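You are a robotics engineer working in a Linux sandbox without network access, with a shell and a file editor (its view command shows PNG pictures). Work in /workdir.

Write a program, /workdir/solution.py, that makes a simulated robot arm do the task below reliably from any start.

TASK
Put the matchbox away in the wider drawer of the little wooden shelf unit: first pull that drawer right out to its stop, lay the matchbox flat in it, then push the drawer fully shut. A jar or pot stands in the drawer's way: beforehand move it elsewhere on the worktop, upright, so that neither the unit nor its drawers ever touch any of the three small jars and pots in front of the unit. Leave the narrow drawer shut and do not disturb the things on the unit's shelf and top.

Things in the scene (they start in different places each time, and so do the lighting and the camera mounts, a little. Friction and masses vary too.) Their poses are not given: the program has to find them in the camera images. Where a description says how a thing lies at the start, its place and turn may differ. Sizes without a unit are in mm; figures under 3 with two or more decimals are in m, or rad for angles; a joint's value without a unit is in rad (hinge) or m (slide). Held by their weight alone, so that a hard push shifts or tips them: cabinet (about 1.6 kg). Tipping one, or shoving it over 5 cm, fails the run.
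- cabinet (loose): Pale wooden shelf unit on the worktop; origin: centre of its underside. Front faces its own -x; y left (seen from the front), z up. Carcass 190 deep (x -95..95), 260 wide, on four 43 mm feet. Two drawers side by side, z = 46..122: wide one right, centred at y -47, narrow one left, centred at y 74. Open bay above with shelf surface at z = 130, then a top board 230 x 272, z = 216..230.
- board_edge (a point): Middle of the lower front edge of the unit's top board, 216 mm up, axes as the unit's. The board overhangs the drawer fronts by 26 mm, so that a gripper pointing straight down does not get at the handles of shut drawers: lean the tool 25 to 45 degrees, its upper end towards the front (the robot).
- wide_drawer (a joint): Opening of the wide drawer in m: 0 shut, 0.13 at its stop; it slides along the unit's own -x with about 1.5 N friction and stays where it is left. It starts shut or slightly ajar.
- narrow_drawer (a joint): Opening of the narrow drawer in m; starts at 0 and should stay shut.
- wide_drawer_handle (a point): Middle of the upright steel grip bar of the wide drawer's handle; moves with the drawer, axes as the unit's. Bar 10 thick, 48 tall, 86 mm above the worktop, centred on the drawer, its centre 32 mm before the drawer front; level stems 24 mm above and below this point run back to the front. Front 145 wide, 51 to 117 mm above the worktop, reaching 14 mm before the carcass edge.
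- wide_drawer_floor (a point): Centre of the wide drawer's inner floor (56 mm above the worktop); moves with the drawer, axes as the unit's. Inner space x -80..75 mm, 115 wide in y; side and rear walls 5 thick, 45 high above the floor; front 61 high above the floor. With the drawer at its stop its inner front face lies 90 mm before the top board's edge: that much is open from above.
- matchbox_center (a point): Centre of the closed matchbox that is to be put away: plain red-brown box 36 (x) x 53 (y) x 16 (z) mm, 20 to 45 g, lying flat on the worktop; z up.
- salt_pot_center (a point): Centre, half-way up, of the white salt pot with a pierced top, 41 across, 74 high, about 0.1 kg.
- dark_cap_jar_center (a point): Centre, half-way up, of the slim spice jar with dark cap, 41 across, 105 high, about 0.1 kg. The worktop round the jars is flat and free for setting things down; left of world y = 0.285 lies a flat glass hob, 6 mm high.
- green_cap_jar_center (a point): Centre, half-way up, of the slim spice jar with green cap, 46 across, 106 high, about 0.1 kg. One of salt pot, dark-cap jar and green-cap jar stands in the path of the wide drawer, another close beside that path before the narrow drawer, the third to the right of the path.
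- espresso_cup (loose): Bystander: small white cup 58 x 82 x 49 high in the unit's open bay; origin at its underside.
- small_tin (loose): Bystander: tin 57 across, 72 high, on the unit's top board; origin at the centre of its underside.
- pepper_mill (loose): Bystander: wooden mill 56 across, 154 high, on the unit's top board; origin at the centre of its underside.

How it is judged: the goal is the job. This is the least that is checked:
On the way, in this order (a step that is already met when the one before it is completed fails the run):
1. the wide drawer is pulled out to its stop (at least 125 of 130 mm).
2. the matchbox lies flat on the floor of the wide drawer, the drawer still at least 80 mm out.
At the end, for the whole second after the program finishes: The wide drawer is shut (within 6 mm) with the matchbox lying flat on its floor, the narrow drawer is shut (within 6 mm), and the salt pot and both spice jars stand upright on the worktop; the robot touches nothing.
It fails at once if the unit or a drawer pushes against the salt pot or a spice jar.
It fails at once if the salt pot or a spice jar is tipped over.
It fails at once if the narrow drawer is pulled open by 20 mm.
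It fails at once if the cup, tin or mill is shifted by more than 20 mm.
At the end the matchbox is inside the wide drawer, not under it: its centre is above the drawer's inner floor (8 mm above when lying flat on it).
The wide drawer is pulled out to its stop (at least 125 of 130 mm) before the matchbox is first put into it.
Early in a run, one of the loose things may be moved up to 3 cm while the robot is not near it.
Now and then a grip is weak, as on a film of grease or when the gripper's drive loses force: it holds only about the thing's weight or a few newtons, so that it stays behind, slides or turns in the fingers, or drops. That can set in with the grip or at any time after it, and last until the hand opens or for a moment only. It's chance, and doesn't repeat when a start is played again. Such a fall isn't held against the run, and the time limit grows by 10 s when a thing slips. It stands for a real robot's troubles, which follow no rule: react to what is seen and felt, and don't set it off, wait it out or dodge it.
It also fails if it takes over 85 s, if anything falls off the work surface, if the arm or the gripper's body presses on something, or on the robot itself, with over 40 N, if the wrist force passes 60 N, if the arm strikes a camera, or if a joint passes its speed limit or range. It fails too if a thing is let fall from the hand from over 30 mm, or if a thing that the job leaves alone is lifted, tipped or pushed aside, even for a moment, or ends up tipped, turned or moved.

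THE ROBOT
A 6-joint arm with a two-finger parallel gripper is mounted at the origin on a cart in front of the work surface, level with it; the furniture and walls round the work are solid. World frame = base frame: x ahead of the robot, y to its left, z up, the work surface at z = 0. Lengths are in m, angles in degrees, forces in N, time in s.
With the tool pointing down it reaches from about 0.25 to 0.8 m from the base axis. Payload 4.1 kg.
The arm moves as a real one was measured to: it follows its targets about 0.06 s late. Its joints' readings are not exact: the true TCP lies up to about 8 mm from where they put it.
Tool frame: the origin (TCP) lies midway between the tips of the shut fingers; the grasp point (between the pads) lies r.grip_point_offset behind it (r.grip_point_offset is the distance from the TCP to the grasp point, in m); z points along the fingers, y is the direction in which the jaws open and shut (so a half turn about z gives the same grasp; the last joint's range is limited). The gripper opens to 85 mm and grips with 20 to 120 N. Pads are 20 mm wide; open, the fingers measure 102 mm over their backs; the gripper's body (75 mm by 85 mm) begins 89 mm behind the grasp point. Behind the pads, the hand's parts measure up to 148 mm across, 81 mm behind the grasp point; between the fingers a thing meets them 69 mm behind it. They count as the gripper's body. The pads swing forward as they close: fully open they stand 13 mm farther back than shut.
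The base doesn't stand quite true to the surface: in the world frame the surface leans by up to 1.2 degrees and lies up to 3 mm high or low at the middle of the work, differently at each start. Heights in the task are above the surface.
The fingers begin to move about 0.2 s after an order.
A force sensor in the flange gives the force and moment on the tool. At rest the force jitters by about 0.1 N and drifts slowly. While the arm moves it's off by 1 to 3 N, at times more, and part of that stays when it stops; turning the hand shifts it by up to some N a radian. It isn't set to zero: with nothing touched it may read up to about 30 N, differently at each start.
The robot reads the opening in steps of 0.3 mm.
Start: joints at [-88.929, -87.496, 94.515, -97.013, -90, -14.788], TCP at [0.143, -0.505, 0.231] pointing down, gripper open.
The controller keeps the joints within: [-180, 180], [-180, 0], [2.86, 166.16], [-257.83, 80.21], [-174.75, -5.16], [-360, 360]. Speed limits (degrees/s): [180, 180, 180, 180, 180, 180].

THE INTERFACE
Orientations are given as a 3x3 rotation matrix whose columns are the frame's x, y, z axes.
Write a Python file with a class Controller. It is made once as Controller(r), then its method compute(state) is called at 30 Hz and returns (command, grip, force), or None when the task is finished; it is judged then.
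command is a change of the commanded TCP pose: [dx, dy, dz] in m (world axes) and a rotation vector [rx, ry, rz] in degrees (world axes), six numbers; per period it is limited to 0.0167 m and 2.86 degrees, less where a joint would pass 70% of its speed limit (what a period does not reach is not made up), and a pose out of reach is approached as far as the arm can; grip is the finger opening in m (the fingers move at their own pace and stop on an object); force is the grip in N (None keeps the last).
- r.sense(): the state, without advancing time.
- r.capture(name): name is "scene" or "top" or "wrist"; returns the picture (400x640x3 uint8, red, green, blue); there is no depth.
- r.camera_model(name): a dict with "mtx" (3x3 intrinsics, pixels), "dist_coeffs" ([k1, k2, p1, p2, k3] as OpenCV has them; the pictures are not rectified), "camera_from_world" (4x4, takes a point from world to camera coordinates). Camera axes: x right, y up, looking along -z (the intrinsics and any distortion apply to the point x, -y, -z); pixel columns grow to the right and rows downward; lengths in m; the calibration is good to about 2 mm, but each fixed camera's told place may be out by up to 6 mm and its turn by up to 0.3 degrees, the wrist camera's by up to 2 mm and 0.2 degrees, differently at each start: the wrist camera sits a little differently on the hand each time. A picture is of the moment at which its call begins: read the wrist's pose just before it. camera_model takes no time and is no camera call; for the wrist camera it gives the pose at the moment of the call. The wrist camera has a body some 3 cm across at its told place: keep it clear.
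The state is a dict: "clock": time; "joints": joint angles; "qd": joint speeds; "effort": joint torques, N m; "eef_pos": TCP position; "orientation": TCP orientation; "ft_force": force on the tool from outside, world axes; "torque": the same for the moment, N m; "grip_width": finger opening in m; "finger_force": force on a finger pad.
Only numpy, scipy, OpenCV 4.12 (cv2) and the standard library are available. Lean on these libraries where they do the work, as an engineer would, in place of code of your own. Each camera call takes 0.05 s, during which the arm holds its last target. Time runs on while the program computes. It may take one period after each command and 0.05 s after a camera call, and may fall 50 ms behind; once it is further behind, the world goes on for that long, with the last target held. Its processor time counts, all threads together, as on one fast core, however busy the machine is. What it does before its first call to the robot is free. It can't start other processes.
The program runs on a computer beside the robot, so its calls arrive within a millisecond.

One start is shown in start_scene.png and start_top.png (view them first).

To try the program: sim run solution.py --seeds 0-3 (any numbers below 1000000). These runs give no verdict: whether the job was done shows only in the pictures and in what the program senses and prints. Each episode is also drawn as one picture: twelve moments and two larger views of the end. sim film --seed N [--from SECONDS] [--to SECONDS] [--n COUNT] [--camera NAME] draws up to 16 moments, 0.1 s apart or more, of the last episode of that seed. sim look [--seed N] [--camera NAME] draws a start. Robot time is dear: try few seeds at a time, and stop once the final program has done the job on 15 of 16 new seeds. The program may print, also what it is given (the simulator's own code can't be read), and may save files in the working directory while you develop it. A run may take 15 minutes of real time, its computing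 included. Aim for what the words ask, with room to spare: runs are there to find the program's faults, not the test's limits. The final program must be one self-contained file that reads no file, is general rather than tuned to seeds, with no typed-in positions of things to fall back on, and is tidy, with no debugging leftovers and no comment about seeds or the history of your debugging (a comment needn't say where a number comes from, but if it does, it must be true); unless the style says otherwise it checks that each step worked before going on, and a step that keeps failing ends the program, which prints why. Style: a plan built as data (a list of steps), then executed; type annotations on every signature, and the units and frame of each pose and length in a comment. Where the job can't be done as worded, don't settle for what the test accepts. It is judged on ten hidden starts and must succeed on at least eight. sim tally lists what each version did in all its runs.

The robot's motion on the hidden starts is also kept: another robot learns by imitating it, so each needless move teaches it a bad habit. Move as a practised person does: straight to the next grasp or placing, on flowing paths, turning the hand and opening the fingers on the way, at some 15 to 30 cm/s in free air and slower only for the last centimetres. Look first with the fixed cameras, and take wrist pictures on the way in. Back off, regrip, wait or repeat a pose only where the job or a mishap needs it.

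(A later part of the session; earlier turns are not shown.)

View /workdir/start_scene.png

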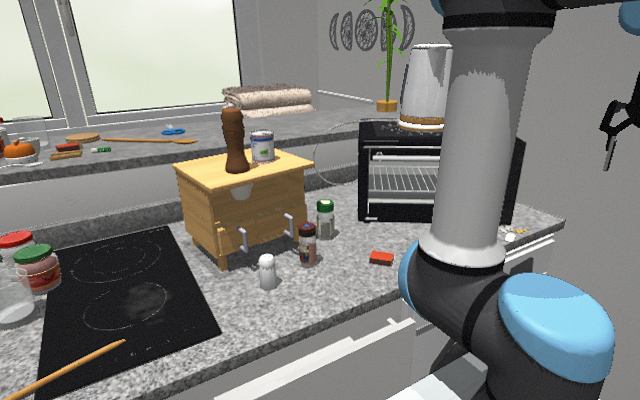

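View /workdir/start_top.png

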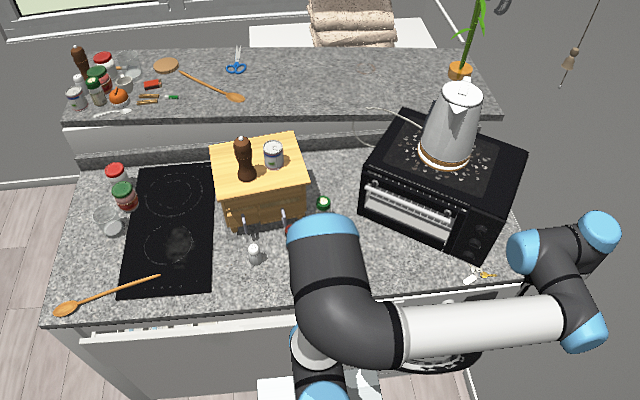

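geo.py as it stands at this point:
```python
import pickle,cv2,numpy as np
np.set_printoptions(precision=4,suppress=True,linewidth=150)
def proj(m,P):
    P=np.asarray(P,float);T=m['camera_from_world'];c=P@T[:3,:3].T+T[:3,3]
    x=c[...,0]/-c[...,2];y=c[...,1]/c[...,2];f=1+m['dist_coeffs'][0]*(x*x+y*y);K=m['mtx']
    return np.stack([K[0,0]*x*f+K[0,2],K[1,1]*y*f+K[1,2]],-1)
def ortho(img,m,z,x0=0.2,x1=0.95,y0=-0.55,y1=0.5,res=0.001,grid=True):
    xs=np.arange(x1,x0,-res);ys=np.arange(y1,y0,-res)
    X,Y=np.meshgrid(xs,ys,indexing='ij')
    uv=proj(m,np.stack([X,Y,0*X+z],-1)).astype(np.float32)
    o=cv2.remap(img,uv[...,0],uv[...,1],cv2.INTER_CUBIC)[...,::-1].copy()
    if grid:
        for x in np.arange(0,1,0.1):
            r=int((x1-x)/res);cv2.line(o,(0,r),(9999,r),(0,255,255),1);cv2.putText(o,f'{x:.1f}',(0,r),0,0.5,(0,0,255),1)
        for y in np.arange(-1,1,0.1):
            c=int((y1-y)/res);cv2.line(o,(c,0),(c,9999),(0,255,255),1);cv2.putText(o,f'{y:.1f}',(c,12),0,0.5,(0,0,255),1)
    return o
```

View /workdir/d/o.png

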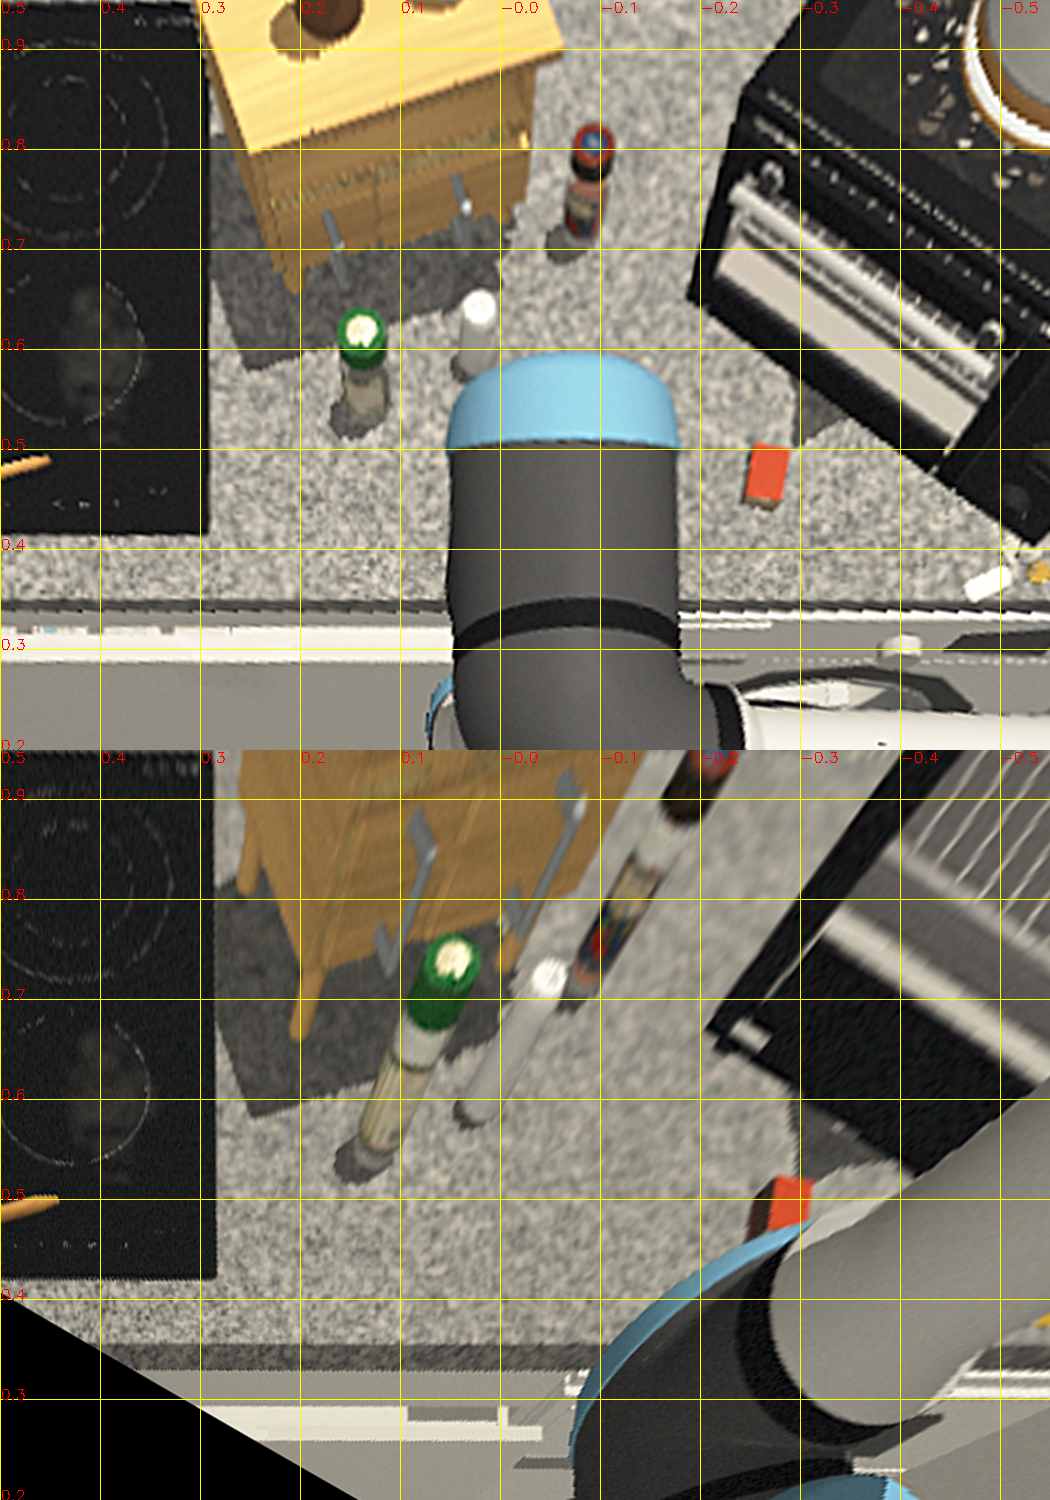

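```bash
cd /workdir; cat > probe2.py <<'E'
import numpy as np, cv2, pickle, os
from scipy.spatial.transform import Rotation as Ro
def rot(yaw,lean):
    return Ro.from_euler('ZY',[yaw,-lean],degrees=True).as_matrix()@np.diag([1.,-1,-1])
class Controller:
    def __init__(s,r):
        s.r=r; s.log=[]; s.pics=[]; s.g=s.run(); s.grip=0.085
    def shot(s,n):
        st=s.r.sense(); m=s.r.camera_model(n); s.pics.append((n,s.r.capture(n),m,st))
    def run(s):
        st=s.r.sense(); R=st['orientation']
        p=np.r_[st['eef_pos'],np.degrees(np.arctan2(R[1,0],R[0,0])),0]
        s.shot('scene');s.shot('top')
        for q,T,g in [([.36,-.2,.27,-20,15],2.2,.085),([.44,-.04,.24,0,22],1.2,.065),([.5,.03,.17,5,25],1,.065),([.55,.04,.15,5,35],1,.035),([.44,-.17,.14,-20,18],1.6,.065)]:
            q=np.array(q,float);n=int(T*30);p0=p.copy();s.grip=g
            for i in range(1,n+9):
                u=min(1,i/n);u=u*u*(3-2*u);pn=p0+(q-p0)*u
                c=np.r_[pn[:3]-p[:3],Ro.from_matrix(rot(*pn[3:])@rot(*p[3:]).T).as_rotvec(degrees=True)];p=pn
                s.log.append((s.r.sense(),p.copy()))
                yield c
            s.shot('wrist');s.shot('scene');s.shot('top')
        key=int(abs(s.pics[0][2]['camera_from_world'][0,3])*1e6)
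        pickle.dump((s.pics,s.log),open(f'/workdir/d/q{key}.pkl','wb'));print(key)
    def compute(s,st):
        c=next(s.g,None)
        return None if c is None else (c,s.grip,None)
E
sim run probe2.py --seeds 8-10; python3 -c "
from geo import *
import glob
rows=[]
for f in sorted(glob.glob('d/q*.pkl')):
    pics,log=pickle.load(open(f,'rb'))
    rows.append(np.vstack([p[1][...,::-1] for p in pics if p[0]=='wrist']))
cv2.imwrite('d/o.png',np.hstack(rows))
cv2.imwrite('d/o2.png',np.hstack([np.vstack([p[1][...,::-1] for p in pics if p[0]==n][1:]) for n in ['scene','top']]))
for st,p in log[::5]: print(round(st['clock'],2),st['eef_pos']-p[:3],st['ft_force'],st['grip_width'],st['joints'].round(0))
"; ls pics
```

View /workdir/d/o.png

View /workdir/d/o2.png

```text
seed 8: ran (10.48 s)
  peaks (forces smoothed over 0.04 s; joint_speed as a share of its limit): {'wrist_N': 0.72, 'joint_speed': 0.18}
  printed:
    265592
seed 9: ran (10.48 s)
  peaks (forces smoothed over 0.04 s; joint_speed as a share of its limit): {'wrist_N': 0.71, 'joint_speed': 0.18}
  printed:
    270126
seed 10: ran (10.48 s)
  peaks (forces smoothed over 0.04 s; joint_speed as a share of its limit): {'wrist_N': 0.71, 'joint_speed': 0.18}
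  printed:
    262163
seed 8 drawn, picture: /workdir/pics/film_11_8.png
seed 9 drawn, picture: /workdir/pics/film_11_9.png
seed 10 drawn, picture: /workdir/pics/film_11_10.png
3 run
0.1 [-0.0001 -0.0002 -0.    ] [-3.6025 -2.4392 -4.9029] 0.08547 [-89. -87.  95. -97. -90. -15.]
0.27 [-0.0034 -0.0048 -0.0007] [-4.9076 -3.179  -5.421 ] 0.08547 [-89. -88.  95. -97. -90. -15.]
0.43 [-0.0066 -0.0093 -0.0013] [-5.119  -3.0861 -6.0385] 0.084952 [-88. -89.  96. -98. -90. -16.]
0.6 [-0.0092 -0.013  -0.0017] [-4.5698 -2.3316 -5.2904] 0.084952 [-86. -92.  99. -98. -90. -18.]
0.77 [-0.0111 -0.0157 -0.002 ] [-4.8938 -2.4991 -5.059 ] 0.084952 [-84. -95. 102. -99. -89. -20.]
0.93 [-0.0124 -0.0176 -0.0022] [-3.2128 -3.0749 -4.9354] 0.084952 [ -82.  -99.  105. -100.  -88.  -23.]
1.1 [-0.0132 -0.0186 -0.0023] [-3.9607 -1.8021 -5.1876] 0.084952 [ -79. -103.  108. -100.  -87.  -26.]
1.27 [-0.0133 -0.0188 -0.0023] [-4.3597 -1.7623 -6.1651] 0.084952 [ -75. -107.  110. -100.  -86.  -28.]
1.43 [-0.0128 -0.0181 -0.0023] [-4.4129 -1.275  -5.2559] 0.084952 [ -71. -110.  112. -101.  -85.  -30.]
1.6 [-0.0117 -0.0166 -0.0021] [-4.4444 -1.6876 -5.7682] 0.084952 [ -67. -112.  114. -101.  -84.  -32.]
1.77 [-0.01   -0.0141 -0.0017] [-4.1443 -1.8935 -5.3868] 0.084952 [ -63. -114.  115. -101.  -83.  -33.]
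1.93 [-0.0077 -0.0108 -0.0013] [-4.2463 -1.2679 -5.7316] 0.084952 [ -59. -115.  115. -102.  -82.  -33.]
2.1 [-0.0047 -0.0066 -0.0008] [-3.9137 -0.8875 -5.6954] 0.084952 [ -57. -116.  115. -102.  -82.  -34.]
2.27 [-0.0012 -0.0016 -0.0002] [-4.1184 -0.0694 -5.261 ] 0.084952 [ -55. -116.  116. -102.  -82.  -34.]
2.43 [0.     0.0001 0.    ] [-5.9236  0.2106 -5.4819] 0.084952 [ -55. -116.  116. -102.  -81.  -34.]
2.75 [-0.0007 -0.0014  0.0003] [-5.8635 -0.1929 -5.2621] 0.084952 [ -55. -116.  116. -102.  -81.  -34.]
2.92 [-0.0046 -0.0094  0.0017] [-4.7946 -0.6198 -5.0083] 0.084952 [ -54. -116.  116. -103.  -81.  -34.]
3.08 [-0.0074 -0.015   0.0028] [-5.562  -1.4795 -5.0079] 0.065268 [ -51. -117.  117. -104.  -81.  -34.]
3.25 [-0.0088 -0.0178  0.0034] [-4.9764 -0.8465 -5.4517] 0.065009 [ -47. -117.  119. -106.  -80.  -33.]
3.42 [-0.0088 -0.0178  0.0033] [-4.9354  0.1588 -5.3593] 0.065009 [ -42. -118.  121. -109.  -80.  -32.]
3.58 [-0.0074 -0.0149  0.0028] [-4.363  -0.1442 -5.3456] 0.065009 [ -37. -117.  122. -112.  -79.  -31.]
3.75 [-0.0047 -0.0093  0.0017] [-5.0725 -0.2382 -5.8092] 0.065009 [ -33. -116.  123. -115.  -79.  -30.]
3.92 [-0.0007 -0.0012  0.0002] [-4.9278 -0.376  -5.1964] 0.065009 [ -31. -116.  123. -117.  -79.  -29.]
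4.08 [-0.      0.0001 -0.    ] [-4.6585  0.9324 -4.9763] 0.065009 [ -31. -116.  123. -117.  -79.  -29.]
4.4 [-0.0015 -0.0018  0.0018] [-5.9757  0.6017 -4.9483] 0.065009 [ -31. -116.  123. -117.  -79.  -29.]
4.57 [-0.0054 -0.0065  0.0066] [-5.6003 -0.6528 -3.9165] 0.065009 [ -30. -115.  124. -118.  -79.  -29.]
4.73 [-0.0076 -0.0091  0.0091] [-5.3771 -1.1544 -5.0323] 0.065009 [ -27. -113.  125. -122.  -79.  -27.]
4.9 [-0.008  -0.0094  0.0094] [-4.9429  0.6045 -4.4703] 0.065009 [ -24. -110.  127. -128.  -80.  -25.]
5.07 [-0.0066 -0.0077  0.0077] [-5.1748  0.2633 -5.2787] 0.065009 [ -21. -107.  128. -133.  -80.  -23.]
5.23 [-0.0034 -0.0038  0.0038] [-4.3672  0.1058 -5.6138] 0.065009 [ -19. -105.  129. -137.  -80.  -22.]
5.4 [-0.0002  0.     -0.0001] [-4.4232 -0.3762 -5.5948] 0.065009 [ -18. -104.  129. -138.  -80.  -21.]
5.57 [ 0.  0. -0.] [-4.8888 -0.74   -5.2724] 0.065009 [ -18. -104.  129. -138.  -80.  -21.]
5.88 [-0.0027 -0.0006  0.0012] [-5.6736 -0.5268 -5.365 ] 0.065009 [ -18. -104.  129. -139.  -80.  -21.]
6.05 [-0.0054 -0.0011  0.0023] [-5.3036  0.043  -5.0688] 0.051541000000000003 [ -18. -103.  130. -141.  -80.  -21.]
6.22 [-0.0066 -0.0014  0.0028] [-4.8721 -0.066  -5.5406] 0.034965 [ -18. -102.  131. -146.  -79.  -20.]
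6.38 [-0.0064 -0.0013  0.0026] [-5.5638 -0.1937 -5.4427] 0.034965 [ -18. -100.  132. -151.  -79.  -20.]
6.55 [-0.0046 -0.0009  0.0018] [-5.3887  0.6221 -5.2106] 0.034965 [ -17.  -98.  133. -156.  -78.  -19.]
6.72 [-0.0013 -0.0003  0.0004] [-5.9916 -0.3865 -5.9236] 0.034965 [ -17.  -96.  133. -160.  -78.  -19.]
6.88 [-0.      0.     -0.0001] [-6.0306 -0.5237 -4.7941] 0.034965 [ -17.  -96.  133. -160.  -77.  -18.]
7.2 [0.0006 0.001  0.    ] [-5.9695 -0.6028 -4.9568] 0.034965 [ -17.  -96.  133. -160.  -77.  -18.]
7.37 [0.0037 0.0072 0.0003] [-5.3589 -1.1517 -5.2799] 0.034965 [ -18.  -97.  134. -159.  -78.  -19.]
7.53 [0.0063 0.0122 0.0005] [-5.2144  0.0753 -5.0667] 0.058534 [ -19.  -98.  134. -157.  -78.  -19.]
7.7 [0.0082 0.0156 0.0007] [-4.9828  0.4632 -4.7023] 0.065009 [ -22. -100.  134. -154.  -79.  -19.]
7.87 [0.0092 0.0174 0.0008] [-5.5728  0.4103 -6.6923] 0.065009 [ -26. -101.  134. -149.  -80.  -19.]
8.03 [0.0094 0.0177 0.0009] [-4.7002 -0.1714 -6.046 ] 0.065009 [ -29. -103.  133. -145.  -81.  -20.]
8.2 [0.0087 0.0165 0.0008] [-4.1942 -1.1648 -6.1199] 0.065009 [ -33. -103.  132. -141.  -81.  -20.]
8.37 [0.0072 0.0137 0.0007] [-4.4524 -0.5541 -5.2393] 0.065009 [ -37. -104.  131. -137.  -82.  -21.]
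8.53 [0.005  0.0093 0.0005] [-5.089  -1.2719 -4.5951] 0.065009 [ -40. -103.  130. -135.  -83.  -21.]
8.7 [0.0019 0.0034 0.0002] [-4.8873 -0.2909 -5.2095] 0.065009 [ -42. -103.  129. -133.  -83.  -21.]
8.87 [ 0.     -0.0001  0.    ] [-4.116  -0.2172 -5.4479] 0.065009 [ -42. -103.  129. -133.  -83.  -21.]
film_11_10.png
film_11_8.png
film_11_9.png
```

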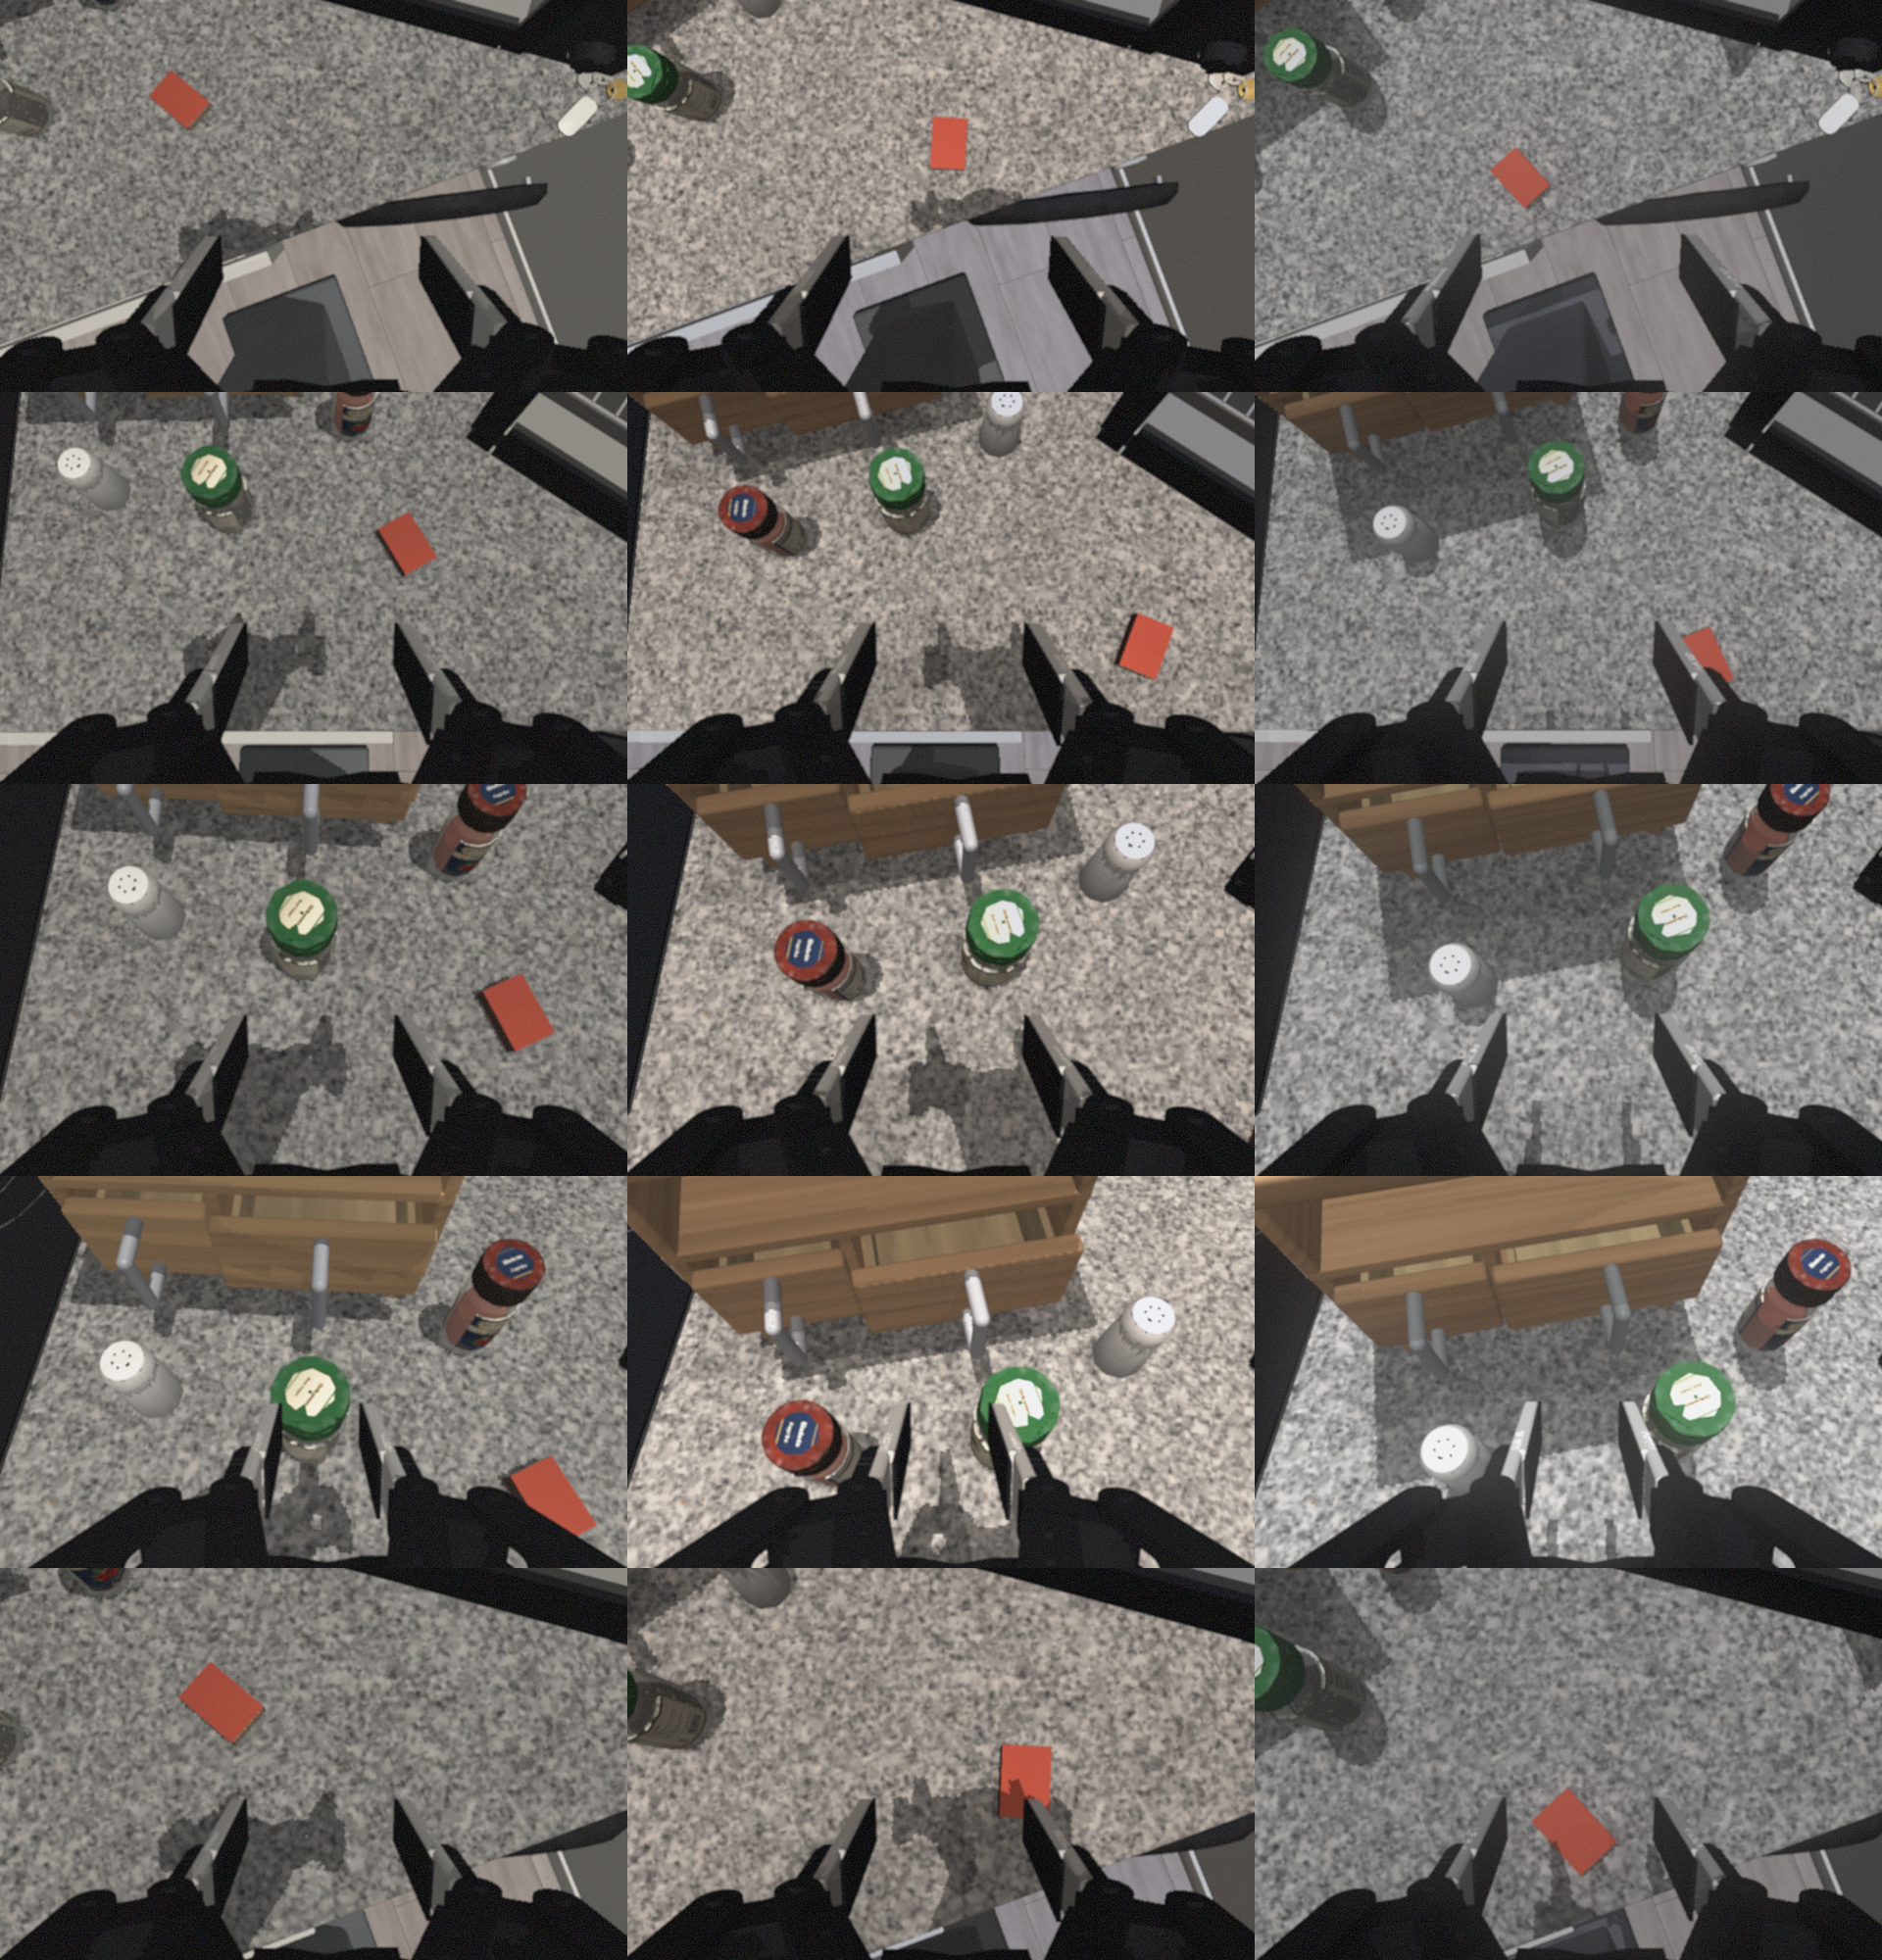

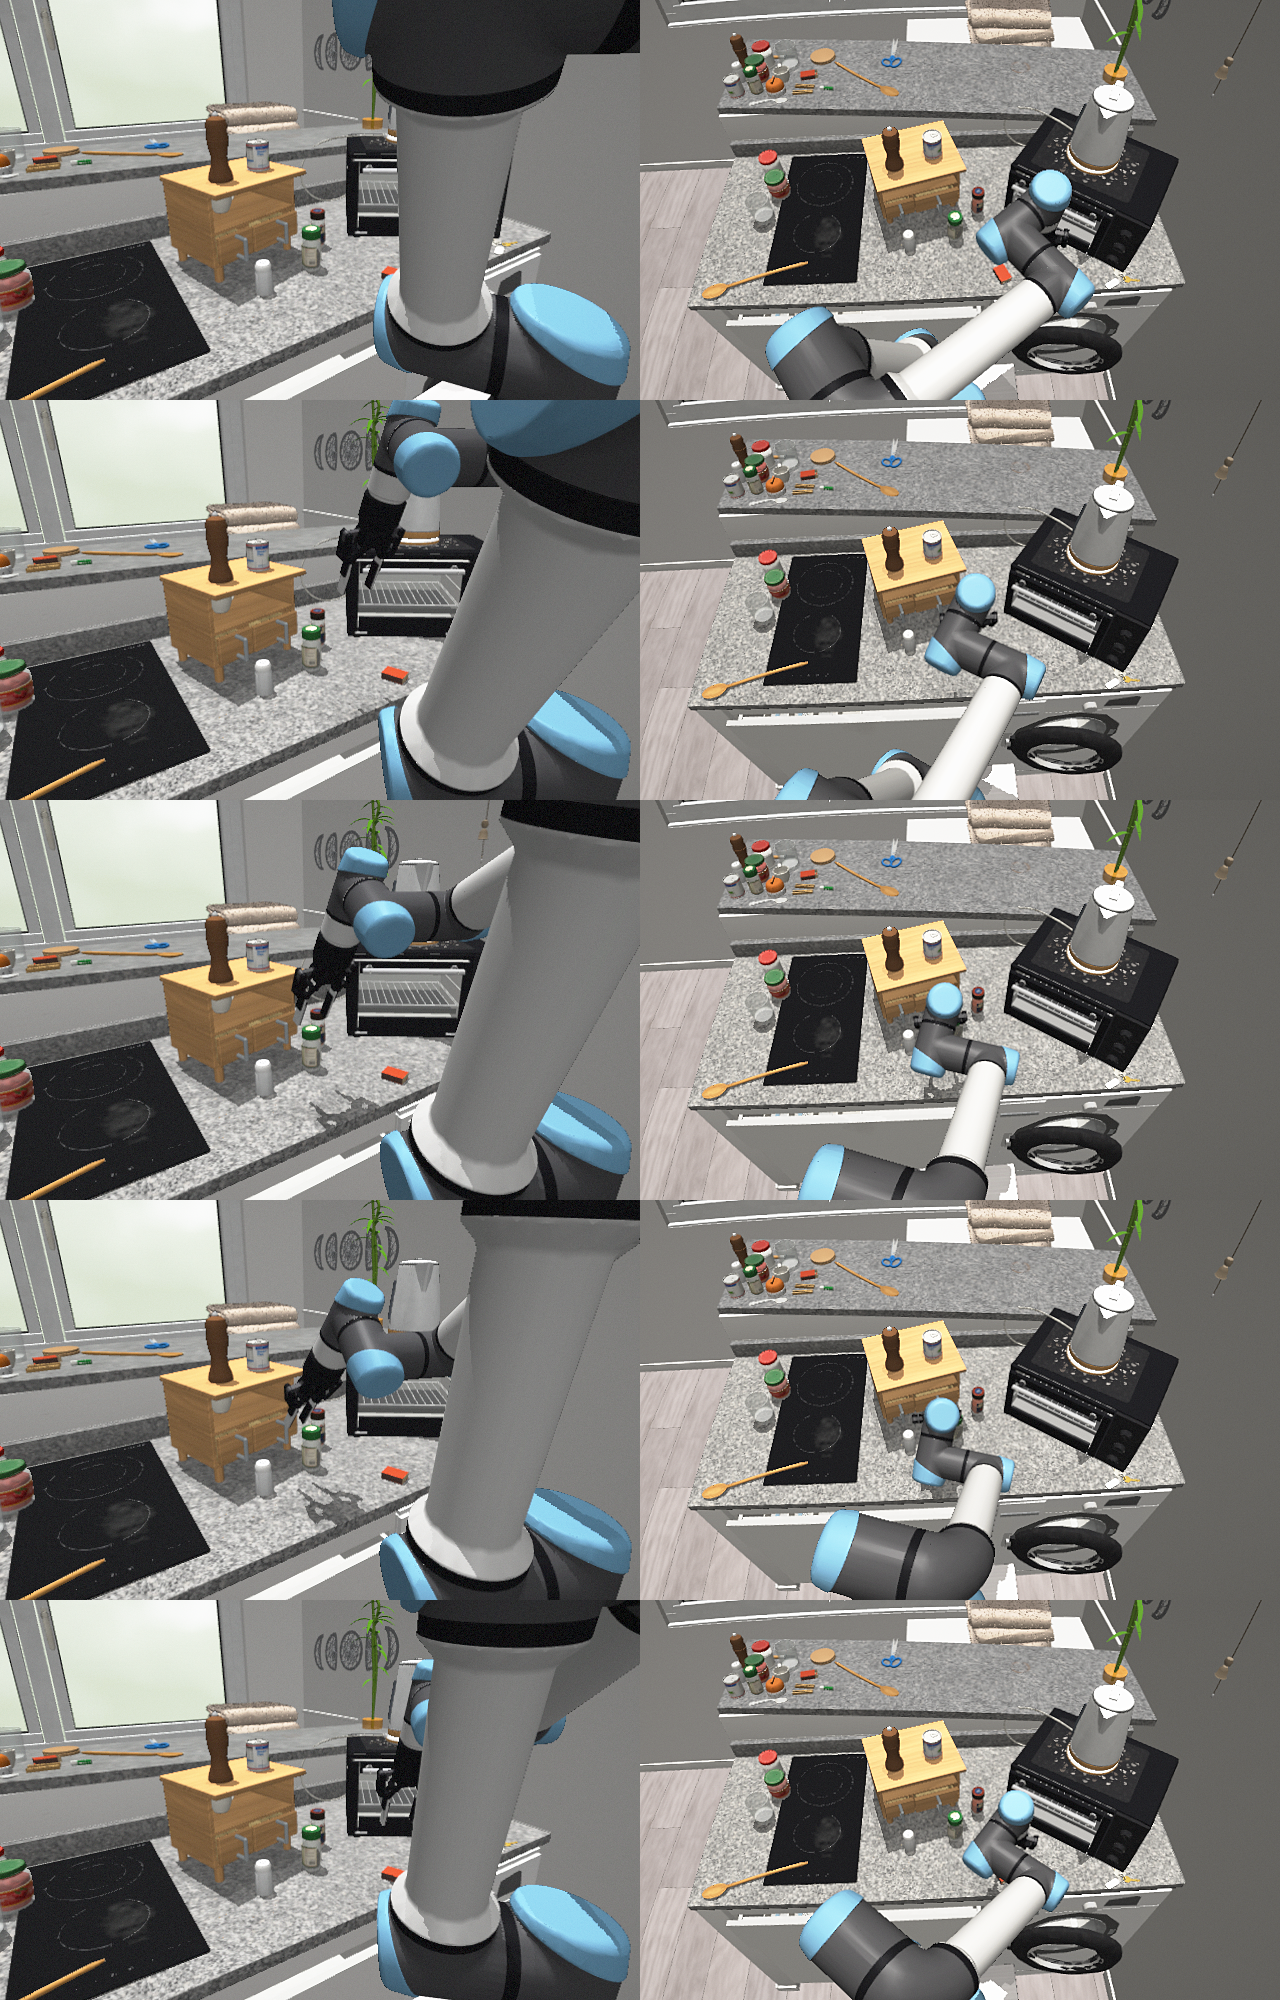

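```bash
cd /workdir; cat > perc.py <<'E'
from __future__ import annotations

from dataclasses import dataclass, field, replace
from itertools import product
from typing import Any, Callable, Generator, Optional, Sequence

import cv2
import numpy as np
from scipy.optimize import least_squares
from scipy.spatial.transform import Rotation

cv2.setNumThreads(1)
Array = np.ndarray

BOARD = ((-0.135, 0.095), (-0.136, 0.136), (0.216, 0.230))
CARCASS = ((-0.095, 0.095), (-0.130, 0.130), (0.043, 0.216))
NARROW_FRONT = ((-0.109, -0.095), (0.0285, 0.1195), (0.051, 0.117))
WIDE_FRONT = ((-0.109, -0.095), (-0.1195, 0.0255), (0.051, 0.117))
WIDE_TRAY = ((-0.095, 0.065), (-0.1095, 0.0155), (0.051, 0.101))
WIDE_HANDLE = np.array([-0.141, -0.047, 0.086])
NARROW_HANDLE = np.array([-0.141, 0.074, 0.086])
BAR_RADIUS = 0.005

class View:
    def __init__(self, image, model):
        self.image = image
        self.mtx = np.asarray(model["mtx"], float)
        self.dist = np.asarray(model["dist_coeffs"], float)
        flipped = np.diag([1.0, -1.0, -1.0]) @ np.asarray(model["camera_from_world"])[:3]
        self.rot, self.shift = flipped[:, :3], flipped[:, 3]
        self.eye = -self.rot.T @ self.shift
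    def project(self, points):
        cam = points @ self.rot.T + self.shift
        xy = cam[..., :2] / np.maximum(cam[..., 2:], 0.02)
        r2 = np.minimum((xy**2).sum(-1, keepdims=True), 1.5)
        return xy * (1 + r2*(self.dist[0]+r2*self.dist[1])) * np.diag(self.mtx)[:2] + self.mtx[:2, 2]
    def rays(self, pixels):
        xy = cv2.undistortPoints(np.asarray(pixels, float).reshape(-1, 1, 2), self.mtx, self.dist)[:, 0]
        return np.c_[xy, np.ones(len(xy))] @ self.rot
    def on_plane(self, pixels, z):
        rays = self.rays(pixels)
        return self.eye + rays * ((z - self.eye[2]) / rays[:, 2:])
E
cat > t1.py <<'E'
from geo import *
import glob
def load():
    D=[]
    for k in range(8):
        d=pickle.load(open(f'd/p{k}.pkl','rb'));D.append([(n,*d[n]) for n in ['scene','top']])
    for f in sorted(glob.glob('d/q*.pkl')):
        D.append([p[:3] for p in pickle.load(open(f,'rb'))[0]])
    return D
if __name__=='__main__':
    D=load()
    rows=[]
    for d in D[8:]:
        w=[p for p in d if p[0]=='wrist']
        rows.append(np.hstack([ortho(p[1],p[2],0.09,0.45,0.75,-0.15,0.25,grid=False) for p in [d[0],d[1],w[1],w[2]]]))
    for a,b in [(0,1),(2,3),(4,5),(6,7)]:
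        rows.append(np.hstack([ortho(p[1],p[2],0.09,0.45,0.75,-0.15,0.25,grid=False) for p in D[a]+D[b]]))
    cv2.imwrite('d/o.png',np.vstack(rows))
    w=[p for p in D[9] if p[0]=='wrist']
    cv2.imwrite('d/o2.png',cv2.resize(w[3][1][:300,:,::-1],None,fx=2.5,fy=2.5,interpolation=cv2.INTER_CUBIC))
E
python3 t1.py
```

View /workdir/d/o.png

View /workdir/d/o2.png

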